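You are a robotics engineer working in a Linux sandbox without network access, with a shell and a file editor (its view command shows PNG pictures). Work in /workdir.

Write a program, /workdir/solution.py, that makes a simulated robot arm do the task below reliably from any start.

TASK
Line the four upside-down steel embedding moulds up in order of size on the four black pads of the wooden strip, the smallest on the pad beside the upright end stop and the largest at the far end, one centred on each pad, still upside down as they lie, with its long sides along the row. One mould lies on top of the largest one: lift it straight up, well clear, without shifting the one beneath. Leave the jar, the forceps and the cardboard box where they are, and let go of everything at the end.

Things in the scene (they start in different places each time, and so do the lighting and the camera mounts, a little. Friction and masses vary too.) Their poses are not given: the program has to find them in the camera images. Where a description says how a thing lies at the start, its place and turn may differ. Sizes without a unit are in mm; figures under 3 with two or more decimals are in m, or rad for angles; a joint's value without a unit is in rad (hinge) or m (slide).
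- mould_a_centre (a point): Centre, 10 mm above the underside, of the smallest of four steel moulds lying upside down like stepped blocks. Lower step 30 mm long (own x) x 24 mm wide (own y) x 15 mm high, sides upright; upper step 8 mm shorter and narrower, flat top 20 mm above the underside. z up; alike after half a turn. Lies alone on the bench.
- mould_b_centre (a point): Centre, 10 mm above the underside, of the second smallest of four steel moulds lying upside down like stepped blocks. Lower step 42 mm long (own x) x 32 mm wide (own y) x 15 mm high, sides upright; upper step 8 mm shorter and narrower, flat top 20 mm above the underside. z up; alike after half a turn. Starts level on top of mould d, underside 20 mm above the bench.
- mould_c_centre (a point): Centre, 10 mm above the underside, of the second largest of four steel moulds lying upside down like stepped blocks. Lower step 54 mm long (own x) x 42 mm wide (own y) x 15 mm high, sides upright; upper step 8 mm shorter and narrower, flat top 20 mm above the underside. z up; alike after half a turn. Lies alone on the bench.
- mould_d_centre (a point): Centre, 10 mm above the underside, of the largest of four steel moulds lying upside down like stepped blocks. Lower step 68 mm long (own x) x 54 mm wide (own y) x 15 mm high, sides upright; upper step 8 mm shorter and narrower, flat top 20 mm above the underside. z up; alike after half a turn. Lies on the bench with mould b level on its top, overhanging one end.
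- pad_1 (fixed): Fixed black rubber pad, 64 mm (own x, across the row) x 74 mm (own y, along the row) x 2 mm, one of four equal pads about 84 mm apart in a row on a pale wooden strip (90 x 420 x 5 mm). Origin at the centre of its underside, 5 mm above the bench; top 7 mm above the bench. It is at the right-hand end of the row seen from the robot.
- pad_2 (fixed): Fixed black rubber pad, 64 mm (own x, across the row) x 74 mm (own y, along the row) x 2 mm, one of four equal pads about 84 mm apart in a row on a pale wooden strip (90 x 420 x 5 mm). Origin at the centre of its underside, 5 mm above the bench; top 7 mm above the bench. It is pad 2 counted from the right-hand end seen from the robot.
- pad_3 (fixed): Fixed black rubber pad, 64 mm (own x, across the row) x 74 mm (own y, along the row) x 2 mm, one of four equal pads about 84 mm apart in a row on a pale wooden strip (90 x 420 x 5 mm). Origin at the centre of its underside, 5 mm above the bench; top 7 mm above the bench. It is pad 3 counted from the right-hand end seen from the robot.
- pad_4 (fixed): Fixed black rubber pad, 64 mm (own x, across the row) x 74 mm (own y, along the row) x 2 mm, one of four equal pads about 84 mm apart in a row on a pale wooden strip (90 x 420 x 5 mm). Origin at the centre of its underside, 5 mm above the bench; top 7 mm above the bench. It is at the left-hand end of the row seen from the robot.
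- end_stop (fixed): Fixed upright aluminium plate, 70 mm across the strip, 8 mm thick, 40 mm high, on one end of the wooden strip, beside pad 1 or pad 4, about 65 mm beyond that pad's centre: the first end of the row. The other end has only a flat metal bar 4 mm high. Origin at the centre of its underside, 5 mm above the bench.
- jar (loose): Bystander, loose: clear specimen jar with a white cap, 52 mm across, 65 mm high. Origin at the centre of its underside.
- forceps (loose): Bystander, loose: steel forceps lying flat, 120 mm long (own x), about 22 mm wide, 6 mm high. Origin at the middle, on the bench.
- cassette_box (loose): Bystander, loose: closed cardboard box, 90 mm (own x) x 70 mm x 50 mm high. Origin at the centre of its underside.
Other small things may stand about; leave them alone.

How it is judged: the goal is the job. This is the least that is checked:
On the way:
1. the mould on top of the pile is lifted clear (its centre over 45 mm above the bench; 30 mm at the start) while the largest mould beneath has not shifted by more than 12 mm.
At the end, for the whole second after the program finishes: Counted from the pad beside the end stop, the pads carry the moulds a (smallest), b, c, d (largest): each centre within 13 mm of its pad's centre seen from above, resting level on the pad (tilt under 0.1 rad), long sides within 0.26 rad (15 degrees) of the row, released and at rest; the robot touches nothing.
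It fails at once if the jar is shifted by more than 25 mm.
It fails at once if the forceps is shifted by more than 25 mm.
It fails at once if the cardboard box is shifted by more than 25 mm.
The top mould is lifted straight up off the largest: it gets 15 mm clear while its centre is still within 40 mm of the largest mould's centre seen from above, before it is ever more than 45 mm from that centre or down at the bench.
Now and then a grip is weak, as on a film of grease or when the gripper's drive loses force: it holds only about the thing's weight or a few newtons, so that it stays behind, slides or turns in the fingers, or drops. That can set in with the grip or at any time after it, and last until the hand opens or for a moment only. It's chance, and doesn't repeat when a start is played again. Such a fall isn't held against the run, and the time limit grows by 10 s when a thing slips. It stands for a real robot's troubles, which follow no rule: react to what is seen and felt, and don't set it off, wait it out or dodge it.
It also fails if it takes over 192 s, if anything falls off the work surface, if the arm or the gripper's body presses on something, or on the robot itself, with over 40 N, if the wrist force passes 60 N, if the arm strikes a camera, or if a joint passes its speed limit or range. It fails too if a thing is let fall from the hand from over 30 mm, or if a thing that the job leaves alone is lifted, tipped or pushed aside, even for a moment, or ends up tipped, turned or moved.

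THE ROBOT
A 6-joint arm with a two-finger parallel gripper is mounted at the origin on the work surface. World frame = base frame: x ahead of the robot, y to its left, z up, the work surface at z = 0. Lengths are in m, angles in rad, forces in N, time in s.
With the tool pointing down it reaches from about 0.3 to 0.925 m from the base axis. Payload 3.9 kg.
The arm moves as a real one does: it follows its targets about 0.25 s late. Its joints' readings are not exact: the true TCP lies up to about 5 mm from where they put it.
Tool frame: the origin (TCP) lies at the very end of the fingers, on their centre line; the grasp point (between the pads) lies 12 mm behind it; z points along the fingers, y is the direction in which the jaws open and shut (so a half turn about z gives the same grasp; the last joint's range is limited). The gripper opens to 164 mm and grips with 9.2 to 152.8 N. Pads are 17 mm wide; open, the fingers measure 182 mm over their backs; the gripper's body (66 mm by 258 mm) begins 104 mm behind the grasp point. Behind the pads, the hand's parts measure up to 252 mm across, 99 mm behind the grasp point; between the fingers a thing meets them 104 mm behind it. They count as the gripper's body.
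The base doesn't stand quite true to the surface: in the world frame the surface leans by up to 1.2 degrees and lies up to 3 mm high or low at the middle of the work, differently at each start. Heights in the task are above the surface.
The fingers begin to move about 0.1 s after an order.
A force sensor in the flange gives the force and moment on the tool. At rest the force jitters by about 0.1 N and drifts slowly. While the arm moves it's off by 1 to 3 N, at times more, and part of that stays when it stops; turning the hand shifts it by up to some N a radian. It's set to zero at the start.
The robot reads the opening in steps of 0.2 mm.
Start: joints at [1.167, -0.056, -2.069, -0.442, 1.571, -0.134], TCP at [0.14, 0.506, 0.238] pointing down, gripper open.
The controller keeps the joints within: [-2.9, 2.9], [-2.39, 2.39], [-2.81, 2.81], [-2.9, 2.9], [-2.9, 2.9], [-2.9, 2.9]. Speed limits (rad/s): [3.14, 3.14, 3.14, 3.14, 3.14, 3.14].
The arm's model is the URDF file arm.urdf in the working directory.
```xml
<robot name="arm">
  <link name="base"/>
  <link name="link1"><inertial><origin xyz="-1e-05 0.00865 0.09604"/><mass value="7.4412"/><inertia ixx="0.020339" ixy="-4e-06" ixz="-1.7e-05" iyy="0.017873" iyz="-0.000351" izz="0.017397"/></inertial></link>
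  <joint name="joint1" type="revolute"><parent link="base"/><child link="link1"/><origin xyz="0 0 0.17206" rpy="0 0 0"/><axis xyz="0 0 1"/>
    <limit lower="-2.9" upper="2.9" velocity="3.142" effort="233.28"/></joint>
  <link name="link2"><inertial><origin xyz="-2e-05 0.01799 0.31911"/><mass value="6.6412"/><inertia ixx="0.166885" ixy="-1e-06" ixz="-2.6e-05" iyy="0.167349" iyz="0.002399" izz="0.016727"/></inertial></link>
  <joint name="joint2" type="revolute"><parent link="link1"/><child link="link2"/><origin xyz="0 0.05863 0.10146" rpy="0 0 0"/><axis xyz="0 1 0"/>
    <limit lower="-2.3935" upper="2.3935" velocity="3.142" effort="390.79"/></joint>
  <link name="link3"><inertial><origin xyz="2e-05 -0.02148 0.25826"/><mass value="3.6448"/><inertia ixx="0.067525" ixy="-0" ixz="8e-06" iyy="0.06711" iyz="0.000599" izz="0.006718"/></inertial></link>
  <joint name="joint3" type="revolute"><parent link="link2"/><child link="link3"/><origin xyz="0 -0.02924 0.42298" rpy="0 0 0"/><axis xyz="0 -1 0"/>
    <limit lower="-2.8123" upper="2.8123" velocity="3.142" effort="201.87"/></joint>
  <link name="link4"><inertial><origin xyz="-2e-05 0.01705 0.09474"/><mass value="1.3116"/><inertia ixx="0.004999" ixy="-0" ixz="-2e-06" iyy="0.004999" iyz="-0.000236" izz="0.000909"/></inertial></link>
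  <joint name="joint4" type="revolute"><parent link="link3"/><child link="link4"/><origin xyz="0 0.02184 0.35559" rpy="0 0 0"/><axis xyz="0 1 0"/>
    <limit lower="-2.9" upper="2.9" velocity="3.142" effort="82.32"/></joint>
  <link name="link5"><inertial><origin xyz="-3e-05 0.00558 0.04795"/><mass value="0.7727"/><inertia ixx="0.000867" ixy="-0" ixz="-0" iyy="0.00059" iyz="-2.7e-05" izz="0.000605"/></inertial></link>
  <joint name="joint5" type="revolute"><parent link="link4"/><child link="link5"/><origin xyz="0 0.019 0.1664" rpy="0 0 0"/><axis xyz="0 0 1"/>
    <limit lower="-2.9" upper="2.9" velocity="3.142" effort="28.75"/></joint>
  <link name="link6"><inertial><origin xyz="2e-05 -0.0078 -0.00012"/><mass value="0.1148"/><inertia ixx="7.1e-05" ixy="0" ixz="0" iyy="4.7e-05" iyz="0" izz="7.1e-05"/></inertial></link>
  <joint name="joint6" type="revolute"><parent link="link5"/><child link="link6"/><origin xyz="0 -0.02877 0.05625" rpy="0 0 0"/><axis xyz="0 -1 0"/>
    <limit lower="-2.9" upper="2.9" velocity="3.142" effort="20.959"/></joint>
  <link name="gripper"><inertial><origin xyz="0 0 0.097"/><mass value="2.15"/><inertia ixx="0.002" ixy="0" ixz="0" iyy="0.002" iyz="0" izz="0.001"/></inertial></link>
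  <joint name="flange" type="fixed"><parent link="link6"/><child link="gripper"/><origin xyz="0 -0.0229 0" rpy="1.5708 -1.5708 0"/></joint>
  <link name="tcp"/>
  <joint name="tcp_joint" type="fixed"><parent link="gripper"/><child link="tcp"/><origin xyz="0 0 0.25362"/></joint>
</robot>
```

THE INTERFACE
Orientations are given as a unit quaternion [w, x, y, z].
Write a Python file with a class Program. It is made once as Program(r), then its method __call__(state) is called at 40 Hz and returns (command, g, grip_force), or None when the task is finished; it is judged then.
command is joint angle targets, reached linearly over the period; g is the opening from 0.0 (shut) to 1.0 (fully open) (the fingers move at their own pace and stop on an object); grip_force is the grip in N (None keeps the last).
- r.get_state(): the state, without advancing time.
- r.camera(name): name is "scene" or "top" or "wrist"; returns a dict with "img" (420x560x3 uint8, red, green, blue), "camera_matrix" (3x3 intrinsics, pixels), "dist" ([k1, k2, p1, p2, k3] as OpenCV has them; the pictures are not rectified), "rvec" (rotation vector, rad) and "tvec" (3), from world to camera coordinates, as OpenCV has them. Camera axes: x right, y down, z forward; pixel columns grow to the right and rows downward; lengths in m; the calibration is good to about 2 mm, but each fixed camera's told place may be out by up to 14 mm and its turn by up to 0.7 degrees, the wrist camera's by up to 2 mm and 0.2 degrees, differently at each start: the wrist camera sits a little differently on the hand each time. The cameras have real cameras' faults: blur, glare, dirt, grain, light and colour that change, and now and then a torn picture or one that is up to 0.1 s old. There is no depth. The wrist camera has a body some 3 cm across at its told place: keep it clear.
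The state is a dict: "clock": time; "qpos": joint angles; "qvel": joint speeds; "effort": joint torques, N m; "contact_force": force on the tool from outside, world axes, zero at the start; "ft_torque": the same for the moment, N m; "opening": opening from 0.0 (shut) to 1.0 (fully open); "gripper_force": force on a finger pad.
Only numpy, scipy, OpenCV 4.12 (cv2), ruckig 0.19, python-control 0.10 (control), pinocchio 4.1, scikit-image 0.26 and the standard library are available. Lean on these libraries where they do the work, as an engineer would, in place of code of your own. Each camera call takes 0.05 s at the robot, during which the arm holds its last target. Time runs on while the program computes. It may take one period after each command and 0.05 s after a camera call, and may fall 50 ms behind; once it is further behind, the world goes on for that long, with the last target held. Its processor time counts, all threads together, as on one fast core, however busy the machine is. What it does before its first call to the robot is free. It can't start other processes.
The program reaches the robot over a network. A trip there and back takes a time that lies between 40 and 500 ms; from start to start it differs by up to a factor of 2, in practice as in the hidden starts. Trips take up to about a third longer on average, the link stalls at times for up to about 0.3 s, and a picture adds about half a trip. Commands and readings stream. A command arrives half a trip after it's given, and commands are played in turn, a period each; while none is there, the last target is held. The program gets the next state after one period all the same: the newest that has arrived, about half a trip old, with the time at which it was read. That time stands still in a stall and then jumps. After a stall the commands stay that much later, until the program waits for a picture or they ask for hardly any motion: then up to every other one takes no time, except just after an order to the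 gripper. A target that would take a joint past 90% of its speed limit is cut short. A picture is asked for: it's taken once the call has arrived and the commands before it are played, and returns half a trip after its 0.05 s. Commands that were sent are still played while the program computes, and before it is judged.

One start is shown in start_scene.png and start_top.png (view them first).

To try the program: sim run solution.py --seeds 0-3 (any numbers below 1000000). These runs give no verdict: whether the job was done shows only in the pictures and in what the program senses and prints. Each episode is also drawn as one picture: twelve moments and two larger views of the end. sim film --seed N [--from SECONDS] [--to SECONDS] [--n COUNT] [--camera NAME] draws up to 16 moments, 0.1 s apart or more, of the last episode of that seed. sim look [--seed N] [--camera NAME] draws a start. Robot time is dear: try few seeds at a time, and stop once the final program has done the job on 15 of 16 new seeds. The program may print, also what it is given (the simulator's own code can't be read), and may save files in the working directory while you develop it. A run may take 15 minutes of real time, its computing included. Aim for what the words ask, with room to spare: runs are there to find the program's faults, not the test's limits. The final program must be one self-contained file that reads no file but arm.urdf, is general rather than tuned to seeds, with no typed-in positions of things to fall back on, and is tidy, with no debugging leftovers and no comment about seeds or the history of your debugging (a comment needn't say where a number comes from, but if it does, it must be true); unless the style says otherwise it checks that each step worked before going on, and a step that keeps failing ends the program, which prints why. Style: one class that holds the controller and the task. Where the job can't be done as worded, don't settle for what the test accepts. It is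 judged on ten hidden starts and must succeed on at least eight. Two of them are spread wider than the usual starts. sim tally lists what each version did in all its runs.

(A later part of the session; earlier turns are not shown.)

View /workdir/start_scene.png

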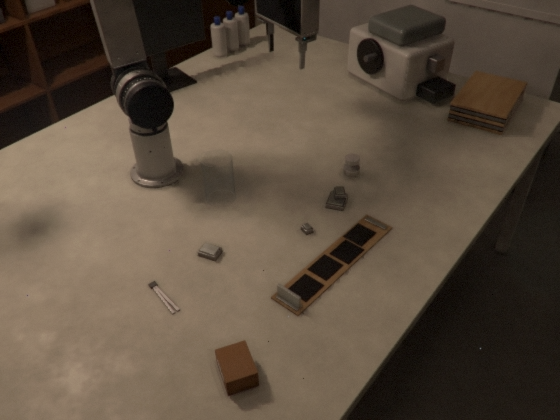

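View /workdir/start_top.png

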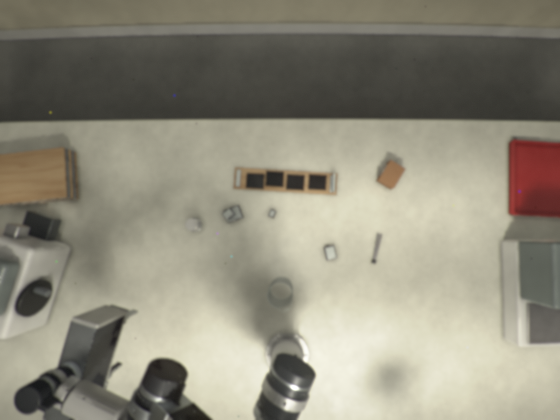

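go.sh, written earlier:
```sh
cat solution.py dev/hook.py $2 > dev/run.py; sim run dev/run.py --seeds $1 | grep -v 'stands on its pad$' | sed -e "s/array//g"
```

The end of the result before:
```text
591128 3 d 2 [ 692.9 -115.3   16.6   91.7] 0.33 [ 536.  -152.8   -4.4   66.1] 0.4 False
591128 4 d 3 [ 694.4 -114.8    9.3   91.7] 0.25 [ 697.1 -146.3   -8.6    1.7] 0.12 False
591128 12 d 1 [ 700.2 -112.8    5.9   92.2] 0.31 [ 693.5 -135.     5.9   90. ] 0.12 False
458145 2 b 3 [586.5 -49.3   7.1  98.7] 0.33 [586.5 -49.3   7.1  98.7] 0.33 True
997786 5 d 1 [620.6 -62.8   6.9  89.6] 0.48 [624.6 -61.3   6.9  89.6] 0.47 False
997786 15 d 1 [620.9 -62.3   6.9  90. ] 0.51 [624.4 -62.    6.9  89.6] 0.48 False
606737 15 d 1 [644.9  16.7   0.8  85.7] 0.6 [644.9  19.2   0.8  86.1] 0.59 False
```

```bash
cd /workdir; sh dev/go.sh 30,34,35 dev/drop.py | grep -v -e held -e 'data/'
```

```bash
cd /workdir; sed -n '/^class Program/,$p' solution.py; awk 'length>100' solution.py; python -m pyflakes solution.py
```

```text
seed 30: ran (136.64 s, 3.61 s of it while the program computed)
  peaks (forces smoothed over 0.04 s; joint_speed as a share of its limit): {'wrist_N': 2.48, 'joint_speed': 0.48}
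  printed:
     19.7 s: survey {'a': ([686.9, 135.5,   3.5,  92.2]), 'b': ([694.5,  48.7,   4.3,  92.2]), 'c': ([688.8, -33. ,   5.1,  92.2]), 'd': ([ 697.6, -114.5,    5.9,   92.2])} ['strip', 'box', 'forceps', 'jar', 'beaker', 'stop']
     25.0 s: fit b [ 438.5 -168.5   15.6   26.6] 0.31 
     25.0 s: b grasp w 32 open 60 h 7.0 room 14.0
     43.3 s: fit b [693.2  49.2   4.3  92.6] 0.58 [-1.2  0.5  0.   0.4]
     43.3 s: d grasp w 54 open 82 h 7.0 room 14.0
     43.3 s: c grasp w 42 open 70 h 7.0 room 14.0
     43.3 s: a grasp w 24 open 52 h 7.0 room 14.0
     48.8 s: fit d [ 428.8 -182.5   -5.1   49.6] 0.36 
     48.8 s: d grasp w 54 open 82 h 7.0 room 14.0
     57.3 s: INJECT drop d at [ 552.4 -151.2   31.7   69.1]
     59.3 s: mould d slipped on the way
     63.2 s: fit d [ 537.2 -150.9   -6.1   67.4] 0.42 
     68.6 s: fit d [ 538.2 -150.9   -4.3   67.4] 0.38 
     68.6 s: d grasp w 54 open 82 h 7.0 room 14.0
     85.2 s: fit d [ 697.4 -114.8    5.9   92.6] 0.54 [-0.2 -0.2  0.   0.4]
     90.6 s: fit c [412.5 187.   -8.5 127.4] 0.36 
     90.6 s: c grasp w 42 open 70 h 7.0 room 14.0
    109.1 s: fit c [688.2 -33.8   5.1  92.6] 0.57 [-0.5 -0.8  0.   0.4]
    113.9 s: fit a [550.8 -27.5  -3.8 127. ] 0.38 
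    113.9 s: a grasp w 24 open 52 h 7.0 room 14.0
    131.2 s: fit a [685.4 134.5   3.5  91.7] 0.54 [-1.5 -1.   0.  -0.4]
    132.8 s: fit a [685.9 134.5   3.5  91.3] 0.61 [-1.  -1.   0.  -0.9]
    132.8 s: fit b [692.8  49.    4.3  93. ] 0.63 [-1.8  0.3  0.   0.9]
    134.6 s: fit c [685.8 -33.5   5.1  92.6] 0.61 [-3.  -0.5  0.   0.4]
    134.6 s: fit d [ 697.1 -114.8    5.9   92.2] 0.60 [-0.5 -0.3  0.  -0. ]
    134.6 s: all four moulds stand on their pads
seed 34: ran (160.15 s, 5.0 s of it while the program computed)
  peaks (forces smoothed over 0.04 s; joint_speed as a share of its limit): {'wrist_N': 3.28, 'joint_speed': 0.51}
  printed:
     20.8 s: survey {'a': ([679. , 165.2,   1.4,  93.1]), 'b': ([681. ,  81.6,   1.1,  93.1]), 'c': ([680.5,   4.8,   0.7,  93.1]), 'd': ([684.4, -80.6,   0.4,  93.1])} ['strip', 'box', 'forceps', 'jar', 'beaker', 'stop']
     26.4 s: fit b [ 359.8 -250.    15.3  135.3] 0.37 
     26.4 s: b grasp w 32 open 60 h 7.0 room 14.0
     36.5 s: INJECT drop b at [620.6  19.3  42.6  67.2]
     38.6 s: mould b slipped on the way
     42.4 s: fit b [607.5  11.8  -9.9  65.3] 0.44 
     47.6 s: fit b [607.3  11.6  -7.8  65.7] 0.48 
     47.6 s: b grasp w 42 open 70 h 9.0 room 14.0
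     66.3 s: fit b [677.8  81.1   1.1  92.6] 0.67 [-3.2 -0.5  0.  -0.5]
     66.3 s: d grasp w 54 open 82 h 7.0 room 14.0
     66.3 s: c grasp w 42 open 70 h 7.0 room 14.0
     66.3 s: a grasp w 24 open 52 h 7.0 room 14.0
     71.6 s: fit d [ 348.2 -234.8   -6.6  131.7] 0.39 
     71.6 s: d grasp w 54 open 82 h 7.0 room 14.0
     91.9 s: fit d [683.1 -81.4   0.4  93.4] 0.54 [-1.2 -0.8  0.   0.3]
     96.8 s: fit c [487.  -92.   -6.8 149.2] 0.47 
     96.8 s: c grasp w 42 open 70 h 7.0 room 14.0
    106.9 s: INJECT drop c at [675.8   4.8  26.2  86.8]
    108.2 s: mould c slipped on the way
    111.9 s: fit c [670.    3.7  -4.1  80.4] 0.66 
    116.9 s: fit c [669.5   3.9  -1.8  80.4] 0.58 
    116.9 s: c grasp w 42 open 70 h 7.0 room 14.0
    132.7 s: fit c [678.8   4.5   0.7  93. ] 0.66 [-1.8 -0.3  0.  -0.1]
    137.8 s: fit a [536.8 281.7  -5.6 137.4] 0.41 
    137.8 s: a grasp w 24 open 52 h 7.0 room 14.0
    154.6 s: fit a [677.8 163.5   1.4  94.9] 0.63 [-1.2 -1.7  0.   1.7]
    156.2 s: fit a [677.5 163.5   1.4  94.4] 0.66 [-1.5 -1.7  0.   1.3]
    156.2 s: fit b [678.2  80.9   1.1  92.2] 0.68 [-2.8 -0.8  0.  -1. ]
    158.1 s: fit c [678.8   4.5   0.7  93. ] 0.68 [-1.8 -0.3  0.  -0.1]
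    158.1 s: fit d [683.4 -80.4   0.4  93. ] 0.60 [-1.   0.3  0.  -0.1]
    158.1 s: all four moulds stand on their pads
seed 35: ran (132.94 s, 3.81 s of it while the program computed)
  peaks (forces smoothed over 0.04 s; joint_speed as a share of its limit): {'wrist_N': 5.56, 'joint_speed': 0.49}
  printed:
     21.9 s: survey {'a': ([ 573.5, -199.4,    1.9,   98.3]), 'b': ([ 571.8, -107.4,    2.8,   98.3]), 'c': ([563.9, -28.9,   3.6,  98.3]), 'd': ([536.8,  53.9,   4.4,  98.3])} ['strip', 'box', 'jar', 'beaker', 'stop']
     27.9 s: fit b [ 382.  -292.8   14.3   41.7] 0.31 
     27.9 s: b grasp w 32 open 60 h 7.0 room 14.0
     46.8 s: fit b [ 570.5 -106.9    2.8   98.7] 0.64 [-1.2  0.5  0.   0.4]
     46.8 s: d grasp w 54 open 82 h 7.0 room 14.0
     46.8 s: c grasp w 42 open 70 h 7.0 room 14.0
     46.8 s: a grasp w 24 open 52 h 7.0 room 14.0
     52.5 s: fit d [ 386.2 -278.5   -5.9   68.3] 0.37 
     52.5 s: d grasp w 54 open 82 h 7.0 room 14.0
     61.7 s: INJECT drop d at [ 464.8 -105.    41.2   84. ]
     64.4 s: mould d slipped on the way
     68.7 s: fit d [ 460.2 -130.9   -0.4   93.9] 0.43 
     74.8 s: fit d [ 460.7 -131.4   -0.5   93. ] 0.29 
     74.8 s: d grasp w 54 open 82 h 7.0 room 14.0
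     93.9 s: fit d [535.5  55.1   4.4  98.7] 0.52 [-1.2  1.3  0.   0.4]
     99.6 s: fit c [444.  -67.8  -6.  129.2] 0.29 
     99.6 s: c grasp w 42 open 70 h 7.0 room 14.0
    108.1 s: INJECT drop c at [542.8 -35.7  29.4 103.7]
    109.6 s: mould c slipped on the way
    113.8 s: fit c [536.1  42.8   2.5   8.3] 0.49 
    119.8 s: fit c [533.6  66.3   1.8   8.7] 0.35 
    125.0 s: fit c [537.3  42.1   1.4   8.3] 0.38 
    130.4 s: fit c [537.1  42.1   1.8   8.3] 0.40 
    130.4 s: c grasp w 42 open 70 h 7.0 room 0.0
    Stopped: there is no room for the hand at mould c
seed 30 drawn, picture: /workdir/pics/film_25_30.png
seed 34 drawn, picture: /workdir/pics/film_25_34.png
seed 35 drawn, picture: /workdir/pics/film_25_35.png
3 run
```

```text
class Program:
    """The controller and the task. The task is a generator that yields once per period."""

    def __init__(self, r):
        self.robot = r
        self.arm = pin.buildModelFromUrdf("arm.urdf")
        self.arm_data = self.arm.createData()
        self.tcp = self.arm.getFrameId("tcp")
        self.state = r.get_state()
        self.joints = np.array(self.state["qpos"], float)
        self.pose = self.measured_pose()
        self.opening = STROKE
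        self.fixtures = {}      # solids of everything but the moulds
        self.moulds = {}        # last known pose of each mould
        self.targets = {}       # pose of each mould when it stands on its pad
        self.carried = None     # name of the mould on its way
        self.bench = 0.0        # height of the bench under the strip
        self.bench_line = None  # height of the bench against y
        self.steps = self.task()

    def __call__(self, state):
        self.state = state
        if self.carried and not self.empty() and state["gripper_force"] > 0.5:
            self.moulds[self.carried] = self.measured_pose()
        try:
            next(self.steps)
        except StopIteration:
            return None
        except RuntimeError as reason:
            print(f"Stopped: {reason}")
            return None
        return self.joints, self.opening / STROKE, GRIP_FORCE

    def report(self, text):
        print(f"{self.state['clock']:5.1f} s: {text}")

    # -------------------------------------------------------------------------------- task

    def task(self):
        yield from self.survey()
        yield from self.deliver("b")
        # A mould that must be gripped by its ends goes first, while the pads beside it are free.
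        pending = sorted("dca", key=lambda name: not self.plan_grasp(name).by_ends)
        for _ in range(3):
            for name in pending:
                yield from self.deliver(name)
            pending = yield from self.inspect_row()
            if not pending:
                self.report("all four moulds stand on their pads")
                return
        raise RuntimeError(f"moulds {pending} do not stay on their pads")

    def survey(self):
        """Find the strip, its first end, the bystanders and the moulds."""
        for sweep in (SWEEP, SWEEP[::-1]):
            views = []
            for x, y in sweep:
                yield from self.move(np.array([x, y, SWEEP_HEIGHT, LOOK_YAW]))
                views.append((yield from self.picture()))
            pads = find_pads(views)
            if pads is None:
                trouble = "the row of pads was not found"
                continue
            self.bench = pads[:, 2].mean()
            strip = fit(views, STRIP_MODEL, pads.mean(0), (0.004, 0.004, 0, 0.01))[0]
            self.fixtures = {"strip": solid(strip, *STRIP)}
            self.moulds = find_moulds(views, self.bench, self.fixtures.values())
            if self.moulds is None:
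                trouble = "the four moulds were not found"
                continue
            self.fixtures.update(find_bystanders(views, self.bench, self.solids()))
            if (yield from self.measure_row(pads, views)):
                return
            trouble = "the pads and the end stop were not seen clearly"
        raise RuntimeError(trouble)

    def measure_row(self, pads, sweep_views):
        """Measure the pads from close by and give each mould its own, counting from the stop."""
        views = []
        for pair, side in ((slice(0, 2), -1), (slice(2, 4), 1)):
            station = shifted(pads[pair].mean(0), side * 0.015)
            stereo = yield from self.look(station, (0.09 * side, -0.09 * side), STRIP_LOOK_HEIGHT)
            finds = [fit(stereo, PAD_MODEL, pad, levels=5) for pad in pads[pair]]
            if min(quality for _, quality in finds) < PAD_SEEN:
                return False
            pads[pair] = [pose for pose, _ in finds]
            views += stereo
        self.bench_line = np.poly1d(np.polyfit(pads[:, 1], pads[:, 2], 1))
        pads[:, 2] = self.bench_line(pads[:, 1])
        pads[:, 3] = np.median(pads[:, 3])
        stop = find_stop(views + sweep_views, pads)
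        if stop is None:
            return False
        for name, pose in self.moulds.items():
            self.moulds[name] = at_height(pose, self.bench_line(pose[1]) + MOULD_HEIGHT * (name == "b"))
        strip = self.fixtures["strip"].pose
        self.bench = pads[:, 2].mean()
        self.fixtures["strip"] = solid(at_height(strip, self.bench), *STRIP)
        self.fixtures["stop"] = solid(stop, *STOP)
        self.fixtures.update({f"pad {i}": solid(pad, *PAD) for i, pad in enumerate(pads)})
        pads = sorted(pads, key=lambda pad: np.linalg.norm(pad[:2] - stop[:2]))
        self.targets = {name: shifted(pad, up=PAD[2]) for name, pad in zip("abcd", pads)}
        return True

    def deliver(self, name):
        """Bring one mould to its pad, starting over wherever it lies if that goes wrong."""
        dropped = False
        for _ in range(ATTEMPTS):
            yield from self.locate(name, dropped)
            if self.in_place(name):
                return
            grasp = self.plan_grasp(name)
            if grasp.room < MIN_ROOM:
                raise RuntimeError(f"there is no room for the hand at mould {name}")
            dropped = False
            if not (yield from self.pick(name, grasp)):
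                continue
            dropped = not (yield from self.carry(name, grasp))
            if dropped:
                continue
            yield from self.set_down(name, grasp)
            views = yield from self.look(self.targets[name], (0,))
            if self.check_pad(name, views):
                self.report(f"mould {name} stands on its pad")
                return
            self.report(f"mould {name} does not stand true on its pad")
        raise RuntimeError(f"mould {name} was not placed in {ATTEMPTS} attempts")

    def inspect_row(self):
        """The moulds that are not on their pads."""
        astray = []
        for pair in ("ab", "cd"):
            station = np.mean([self.targets[name] for name in pair], axis=0)
            views = yield from self.look(station, (0,), STRIP_LOOK_HEIGHT)
            astray += [name for name in pair if not self.check_pad(name, views)]
        return astray

    def check_pad(self, name, views):
        target = self.targets[name]
        pose, quality = self.best_fit(name, views, [target[2]], around(target, 0.02), rise=0)
        if quality > MOULD_SEEN:
            self.moulds[name] = pose
        return quality > MOULD_SEEN and self.in_place(name)

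    def in_place(self, name):
        error = self.moulds[name] - self.targets[name]
        return (np.linalg.norm(error[:2]) < PLACE_TOLERANCE and abs(error[2]) < 0.01
                and abs(half_turn_error(error[3])) < TURN_TOLERANCE)

    # ----------------------------------------------------------------------------- looking

    def picture(self):
        yield from self.wait(SETTLE_TIME)
        return make_view(self.robot.camera("wrist"))

    def look(self, spot, offsets, height=TRAVEL_HEIGHT):
        """Views from above the spot, with the camera shifted along x by each of the offsets."""
        x, y = spot[:2] - turn(LOOK_YAW) @ CAMERA_OFFSET
        nearest = np.sqrt(max(INNER_REACH ** 2 - y ** 2, 0.25 ** 2))
        x = max(x, nearest - min(offsets))
        views = []
        for offset in sorted(offsets, key=lambda o: o * np.sign(x - self.pose[0])):
            yield from self.travel(np.array([x + offset, y, self.bench + height, LOOK_YAW]))
            views.append((yield from self.picture()))
        return views

    def locate(self, name, dropped):
        """Measure a mould from close by, after a wider look if it was dropped or is missing."""
        spot, radius = self.moulds[name], 0.11 * dropped
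        bench = self.bench_line(spot[1])
        heights = bench + np.array([-0.004, 0.004, 0.012, 0.020])
        for _ in range(4):
            if radius:
                views = yield from self.look(spot, (-0.05, 0.05), WIDE_LOOK_HEIGHT)
                spot = self.best_fit(name, views, heights[1::2], around(self.moulds[name], radius))[0]
            views = yield from self.look(spot, (-0.08, 0, 0.08))
            pose, quality = self.best_fit(name, views, heights, around(spot, 0.03))
            if quality < MOULD_SEEN or not -0.012 < pose[2] - bench < 0.035:
                spot, radius = self.moulds[name], radius + 0.08
            elif np.linalg.norm(pose[:2] - spot[:2]) > 0.02:
                spot, radius = pose, 0
            elif dropped and not self.on_strip(pose) and has_turned_over(views, name, pose):
                raise RuntimeError(f"mould {name} turned over when it fell and cannot be righted")
            else:
                self.moulds[name] = pose
                return
        raise RuntimeError(f"mould {name} was not found lying upside down")

    def best_fit(self, name, views, heights, area, rise=0.003):
        """The best pose of the mould in the area, and its score."""
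        shapes = [mould_model(name, on_pad) for on_pad in (False, True)]

        def refine(pose, scale, levels):
            steps = scale * np.array([0.002, 0.002, rise, 0.06])
            return fit(views, shapes[self.on_strip(pose)], pose, steps, levels)

        finds = []
        for z in heights:
            others = [block for block in self.mould_solids(name) if block.top > z + 0.01]
            starts = sorted(scan(views, shapes[0], z, area, others, count=30),
                            key=lambda pose: -score(views, shapes[self.on_strip(pose)], pose)[0])
            finds += [refine(start + (0, 0, 0, quarter), 1, 2)
                      for start in starts[:2] for quarter in (0, np.pi / 2)]
        finds = [refine(pose, 0.5, 3) for pose, _ in sorted(finds, key=lambda find: -find[1])[:3]]
        return max(finds, key=lambda find: find[1], default=(self.moulds[name], 0.0))

    def on_strip(self, pose):
        return bool(distance_to(self.fixtures["strip"], pose) == 0)

    # ---------------------------------------------------------------------------- planning

    def mould_solids(self, without=None):
        return [solid(pose, *MOULDS[name], MOULD_HEIGHT)
                for name, pose in self.moulds.items() if name != without]

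    def solids(self, without=None):
        return [*self.fixtures.values(), *self.mould_solids(without)]

    @staticmethod
    def fingers(opening):
        return rectangle(FINGER_WIDTH, opening + 2 * FINGER_THICKNESS, 0, spacing=0.004)

    def clearance(self, outline, pose, solids):
        """Sideways room between an outline in the hand and the solids that it is not above."""
        points = place(outline, pose)[0]
        return min([distance_to(block, points).min() for block in solids
                    if block.top > points[..., 2].min() - 0.002], default=np.inf)

    def safe_height(self, outline, waypoints, solids):
        """The lowest TCP height at which the outline passes over all that is near its way."""
        poses = np.vstack([np.linspace(a, b, 16) for a, b in itertools.pairwise(waypoints)])
        poses[:, 2] = 0
        points = place(outline, poses)[0]
        height = -np.inf
        for block in solids:
            near = distance_to(block, points) < SIDE_ROOM
            if near.any():
                height = max(height, block.top + HEAD_ROOM - points[near, 2].min())
        return height

    def plan_grasp(self, name):
        """Choose sides, opening and depth that leave most room, at the mould and at its pad."""
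        mould, target = self.moulds[name], self.targets[name]
        solids = [block for block in self.solids(name)     # all but what it rests on
                  if block.top > mould[2] + 0.012 or distance_to(block, mould) > 0]
        body = rectangle(*BODY, spacing=0.01)
        options = []
        for by_ends, gap, rise in itertools.product((False, True), (0.014, 0.01, 0.006), (0, 0.002)):
            length, width = MOULDS[name][::-1] if by_ends else MOULDS[name]
            height = GRIP_HEIGHT + rise
            opening, release = width + 2 * gap, width + gap
            pick = self.hand_pose(shifted(mould, up=height), by_ends)
            put = self.hand_pose(shifted(target, up=height + SET_DOWN_PLAY), by_ends)
            room = min(gap, self.clearance(self.fingers(opening), pick, solids),
                       self.clearance(self.fingers(release), put, solids),
                       *(self.clearance(body, pose, solids) - 0.005 for pose in (pick, put)))
            options.append(SimpleNamespace(
                by_ends=by_ends, length=length, width=width, height=height, opening=opening,
                release=release, pick=pick, put=put, room=room,
                merit=min(room, 0.012) - 0.004 * by_ends - rise + 0.01 * gap))
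        return max(options, key=lambda option: (option.room >= MIN_ROOM, option.merit))

    @staticmethod
    def hand_pose(pose, by_ends):
        """The TCP pose that has the jaws on a mould's long sides, or on its ends."""
        yaw = LOOK_YAW + half_turn_error(pose[3] + by_ends * np.pi / 2 - LOOK_YAW)
        if yaw - np.arctan2(pose[1], pose[0]) > WRIST_RANGE:
            yaw -= np.pi
        return np.r_[pose[:3], yaw]

    def plan_route(self, name, grasp):
        """Waypoints to the pad, around other things rather than over them where that is short."""
        outline = np.vstack([rectangle(grasp.length, grasp.width, -grasp.height, spacing=0.012),
                             self.fingers(grasp.width)[::3], rectangle(*BODY, spacing=0.03)])
        solids = self.solids(name)
        lowest = max(grasp.pick[2], grasp.put[2]) + HEAD_ROOM
        if not {"box", "jar"} <= self.fixtures.keys():
            lowest = self.bench + TRAVEL_HEIGHT + grasp.height
        middle = (grasp.pick + grasp.put) / 2
        routes = [[grasp.pick, grasp.put]]
        for dx, share in itertools.product((-0.15, -0.1, -0.05, 0.05, 0.1), (-0.5, 0, 0.5)):
            via = middle + (dx, share * (grasp.put[1] - grasp.pick[1]), 0, 0)
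            if INNER_REACH < np.hypot(*via[:2]) < 0.8:
                routes.append([grasp.pick, via, grasp.put])
        options = []
        for route in routes:
            height = max(lowest, self.safe_height(outline, route, solids))
            length = np.linalg.norm(np.diff(route, axis=0)[:, :2], axis=1).sum()
            options.append((length + 0.05 * len(route) + 15 * height, height, route))
        _, height, route = min(options, key=lambda option: option[0])
        return [at_height(pose, height) for pose in route]

    # ---------------------------------------------------------------------------- handling

    def pick(self, name, grasp):
        """Grip the mould and lift it straight up. True if it came along."""
        self.opening = grasp.opening
        yield from self.travel(at_height(grasp.pick, self.bench + TRAVEL_HEIGHT))
        yield from self.move(shifted(grasp.pick, up=MOULD_HEIGHT), 0.25)
        touched = self.touch_sensor()
        if not ((yield from self.move(grasp.pick, 0.03, touched)) and (yield from self.settle(touched))):
            self.report(f"the fingers met something beside mould {name}")
            yield from self.withdraw()
            return False
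        if not (yield from self.grip(name, grasp)):
            yield from self.withdraw()
            return False
        yield from self.move(shifted(grasp.pick, up=0.03), 0.08)
        yield from self.settle()
        if self.empty():
            self.report(f"mould {name} slipped in the lift")
            yield from self.withdraw()
            return False
        return True

    def grip(self, name, grasp):
        """Close on the mould, again if the grip is weak. False, with open jaws, if there is none."""
        for _ in range(3):
            yield from self.jaws(0)
            fits = abs(self.width() - grasp.width) < 0.003
            if fits and self.state["gripper_force"] > GRIP_FORCE / 2:
                return True
            self.report(f"{'weak' if fits else 'no proper'} grip on mould {name}")
            yield from self.jaws(grasp.opening)
            if not fits:
                break
        return False

    def carry(self, name, grasp):
        """Take the mould to above its pad. True if it is still in the hand."""
        route = self.plan_route(name, grasp)
        if route[0][2] < self.pose[2]:
            route = route[1:]
        route.append(at_height(grasp.put, self.targets[name][2] + MOULD_HEIGHT + 0.004))
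        self.carried = name
        for waypoint in route:
            if not self.empty():
                yield from self.move(waypoint, CARRY_SPEED)
        yield from self.settle()
        self.carried = None
        if self.empty():
            self.report(f"mould {name} slipped on the way")
            yield from self.withdraw()
            return False
        return True

    def set_down(self, name, grasp):
        """Lower the mould until it is on the pad or shifts in the grip, and let go.

        A mould that slips out while the fingertips are above its lower step ends up under them,
        so that stretch is taken slowly enough to stop in time.
        """
        touched = self.touch_sensor()

        def stop():
            return touched() or abs(self.width() - grasp.width) > 0.002

        step = at_height(grasp.put, self.targets[name][2] + STEP_HEIGHT)
        if (yield from self.move(step, CREEP_SPEED, stop)):
            if (yield from self.move(grasp.put, 4 * CREEP_SPEED, stop)):
                yield from self.settle(stop)
        yield from self.jaws(grasp.release + max(0, self.width() - grasp.width))
        self.moulds[name] = self.targets[name].copy()
        yield from self.withdraw()

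    def withdraw(self):
        yield from self.move(at_height(self.pose, max(self.pose[2], self.bench + TRAVEL_HEIGHT)), 0.2)

    def width(self):
        return self.state["opening"] * STROKE

    def empty(self):
        return self.width() < 0.012

    def touch_sensor(self):
        """A test of whether the hand is pushed up more than it is now."""
        rest = self.state["contact_force"][2]
        return lambda: self.state["contact_force"][2] - rest > TOUCH_FORCE

    def jaws(self, opening):
        """Order an opening and wait until the fingers have moved and stopped again."""
        self.opening = opening
        start = last = self.width()
        began = moved = self.state["clock"]
        while self.state["clock"] < began + 2.0:
            yield
            if abs(self.width() - last) > 0.0005:
                last, moved = self.width(), self.state["clock"]
            if abs(last - start) > 0.002 and self.state["clock"] > moved + 0.25:
                return

    # ------------------------------------------------------------------------------ motion

    def measured_pose(self):
        pin.framesForwardKinematics(self.arm, self.arm_data, np.array(self.state["qpos"], float))
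        frame = self.arm_data.oMf[self.tcp]
        return np.r_[frame.translation, np.arctan2(frame.rotation[1, 0], frame.rotation[0, 0])]

    def solve(self, pose, joints):
        """Joint angles for a pose, near the given ones."""
        goal = pin.SE3(pin.rpy.rpyToMatrix(np.pi, 0, pose[3]), pose[:3])
        for _ in range(30):
            jacobian = pin.computeFrameJacobian(self.arm, self.arm_data, joints, self.tcp)
            pin.framesForwardKinematics(self.arm, self.arm_data, joints)
            error = pin.log6(self.arm_data.oMf[self.tcp].actInv(goal)).vector
            if np.linalg.norm(error) < 1e-6:
                if np.all(np.abs(joints) < self.arm.upperPositionLimit - 0.02):
                    return joints
                break
            joints = joints + np.linalg.lstsq(jacobian, error, rcond=None)[0]
        raise RuntimeError(f"the arm cannot reach {np.round(pose, 3)}")

    def travel(self, goal):
        """Move the empty hand, rising where something tall is in the way."""
        outline = np.vstack([self.fingers(max(self.opening, self.width())),
                             rectangle(*BODY, spacing=0.03)])
        height = self.safe_height(outline, [self.pose, goal], self.solids())
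        if height > self.pose[2] + 0.005:
            yield from self.move(at_height(self.pose, height))
        yield from self.move(at_height(goal, max(goal[2], height)))

    def move(self, goal, speed=SPEED, stop=None):
        """Move in a straight line. If stop() comes true, back off and give False."""
        start, line = self.pose, goal - self.pose
        path = [self.joints]
        for share in np.linspace(0.1, 1, 10):
            path.append(self.solve(start + share * line, path[-1]))
        cruise = max(np.linalg.norm(line[:3]) / speed, abs(line[3]) / TURN_SPEED,
                     10 * np.abs(np.diff(path, axis=0)).max() / JOINT_SPEED, 1e-3)
        limits = InputParameter(1)
        limits.current_position, limits.target_position = [0], [cruise]
        limits.max_velocity, limits.max_acceleration, limits.max_jerk = [1], [3], [20]
        profile = Trajectory(1)
        Ruckig(1).calculate(limits, profile)
        for tick in range(1, int(profile.duration / PERIOD) + 2):
            if stop and stop():
                yield from self.back_off()
                return False
            self.pose = start + line * profile.at_time(min(tick * PERIOD, profile.duration))[0][0] / cruise
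            self.joints = self.solve(self.pose, self.joints)
            yield
        return True

    def back_off(self):
        """Undo at once the part of a descent that was ordered after the latest reading."""
        self.pose = at_height(self.pose, max(self.pose[2], self.measured_pose()[2] + 0.002))
        self.joints = self.solve(self.pose, self.joints)
        yield

    def wait(self, seconds):
        for _ in range(round(seconds / PERIOD)):
            yield

    def settle(self, stop=None):
        """Wait until the readings show the arm at its target. False if stop() comes true first."""
        for _ in range(round(2.0 / PERIOD)):
            if stop and stop():
                yield from self.back_off()
                return False
            if np.linalg.norm(self.measured_pose()[:3] - self.pose[:3]) < 0.0004:
                break
            yield
        return True
PAD_MODEL = model(0.15, rectangle(PAD[0] - PAD_BLEED, PAD[1] - PAD_BLEED, (STRIP[2] + PAD[2]) / 2, 1, 1))
        upper = search(views, mould_model("b"), lower[2] + MOULD_HEIGHT, around(lower, 0.03), count=3)
            self.moulds[name] = at_height(pose, self.bench_line(pose[1]) + MOULD_HEIGHT * (name == "b"))
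                spot = self.best_fit(name, views, heights[1::2], around(self.moulds[name], radius))[0]
        for by_ends, gap, rise in itertools.product((False, True), (0.014, 0.01, 0.006), (0, 0.002)):
        if not ((yield from self.move(grasp.pick, 0.03, touched)) and (yield from self.settle(touched))):
        """Close on the mould, again if the grip is weak. False, with open jaws, if there is none."""
        yield from self.move(at_height(self.pose, max(self.pose[2], self.bench + TRAVEL_HEIGHT)), 0.2)
            self.pose = start + line * profile.at_time(min(tick * PERIOD, profile.duration))[0][0] / cruise
```

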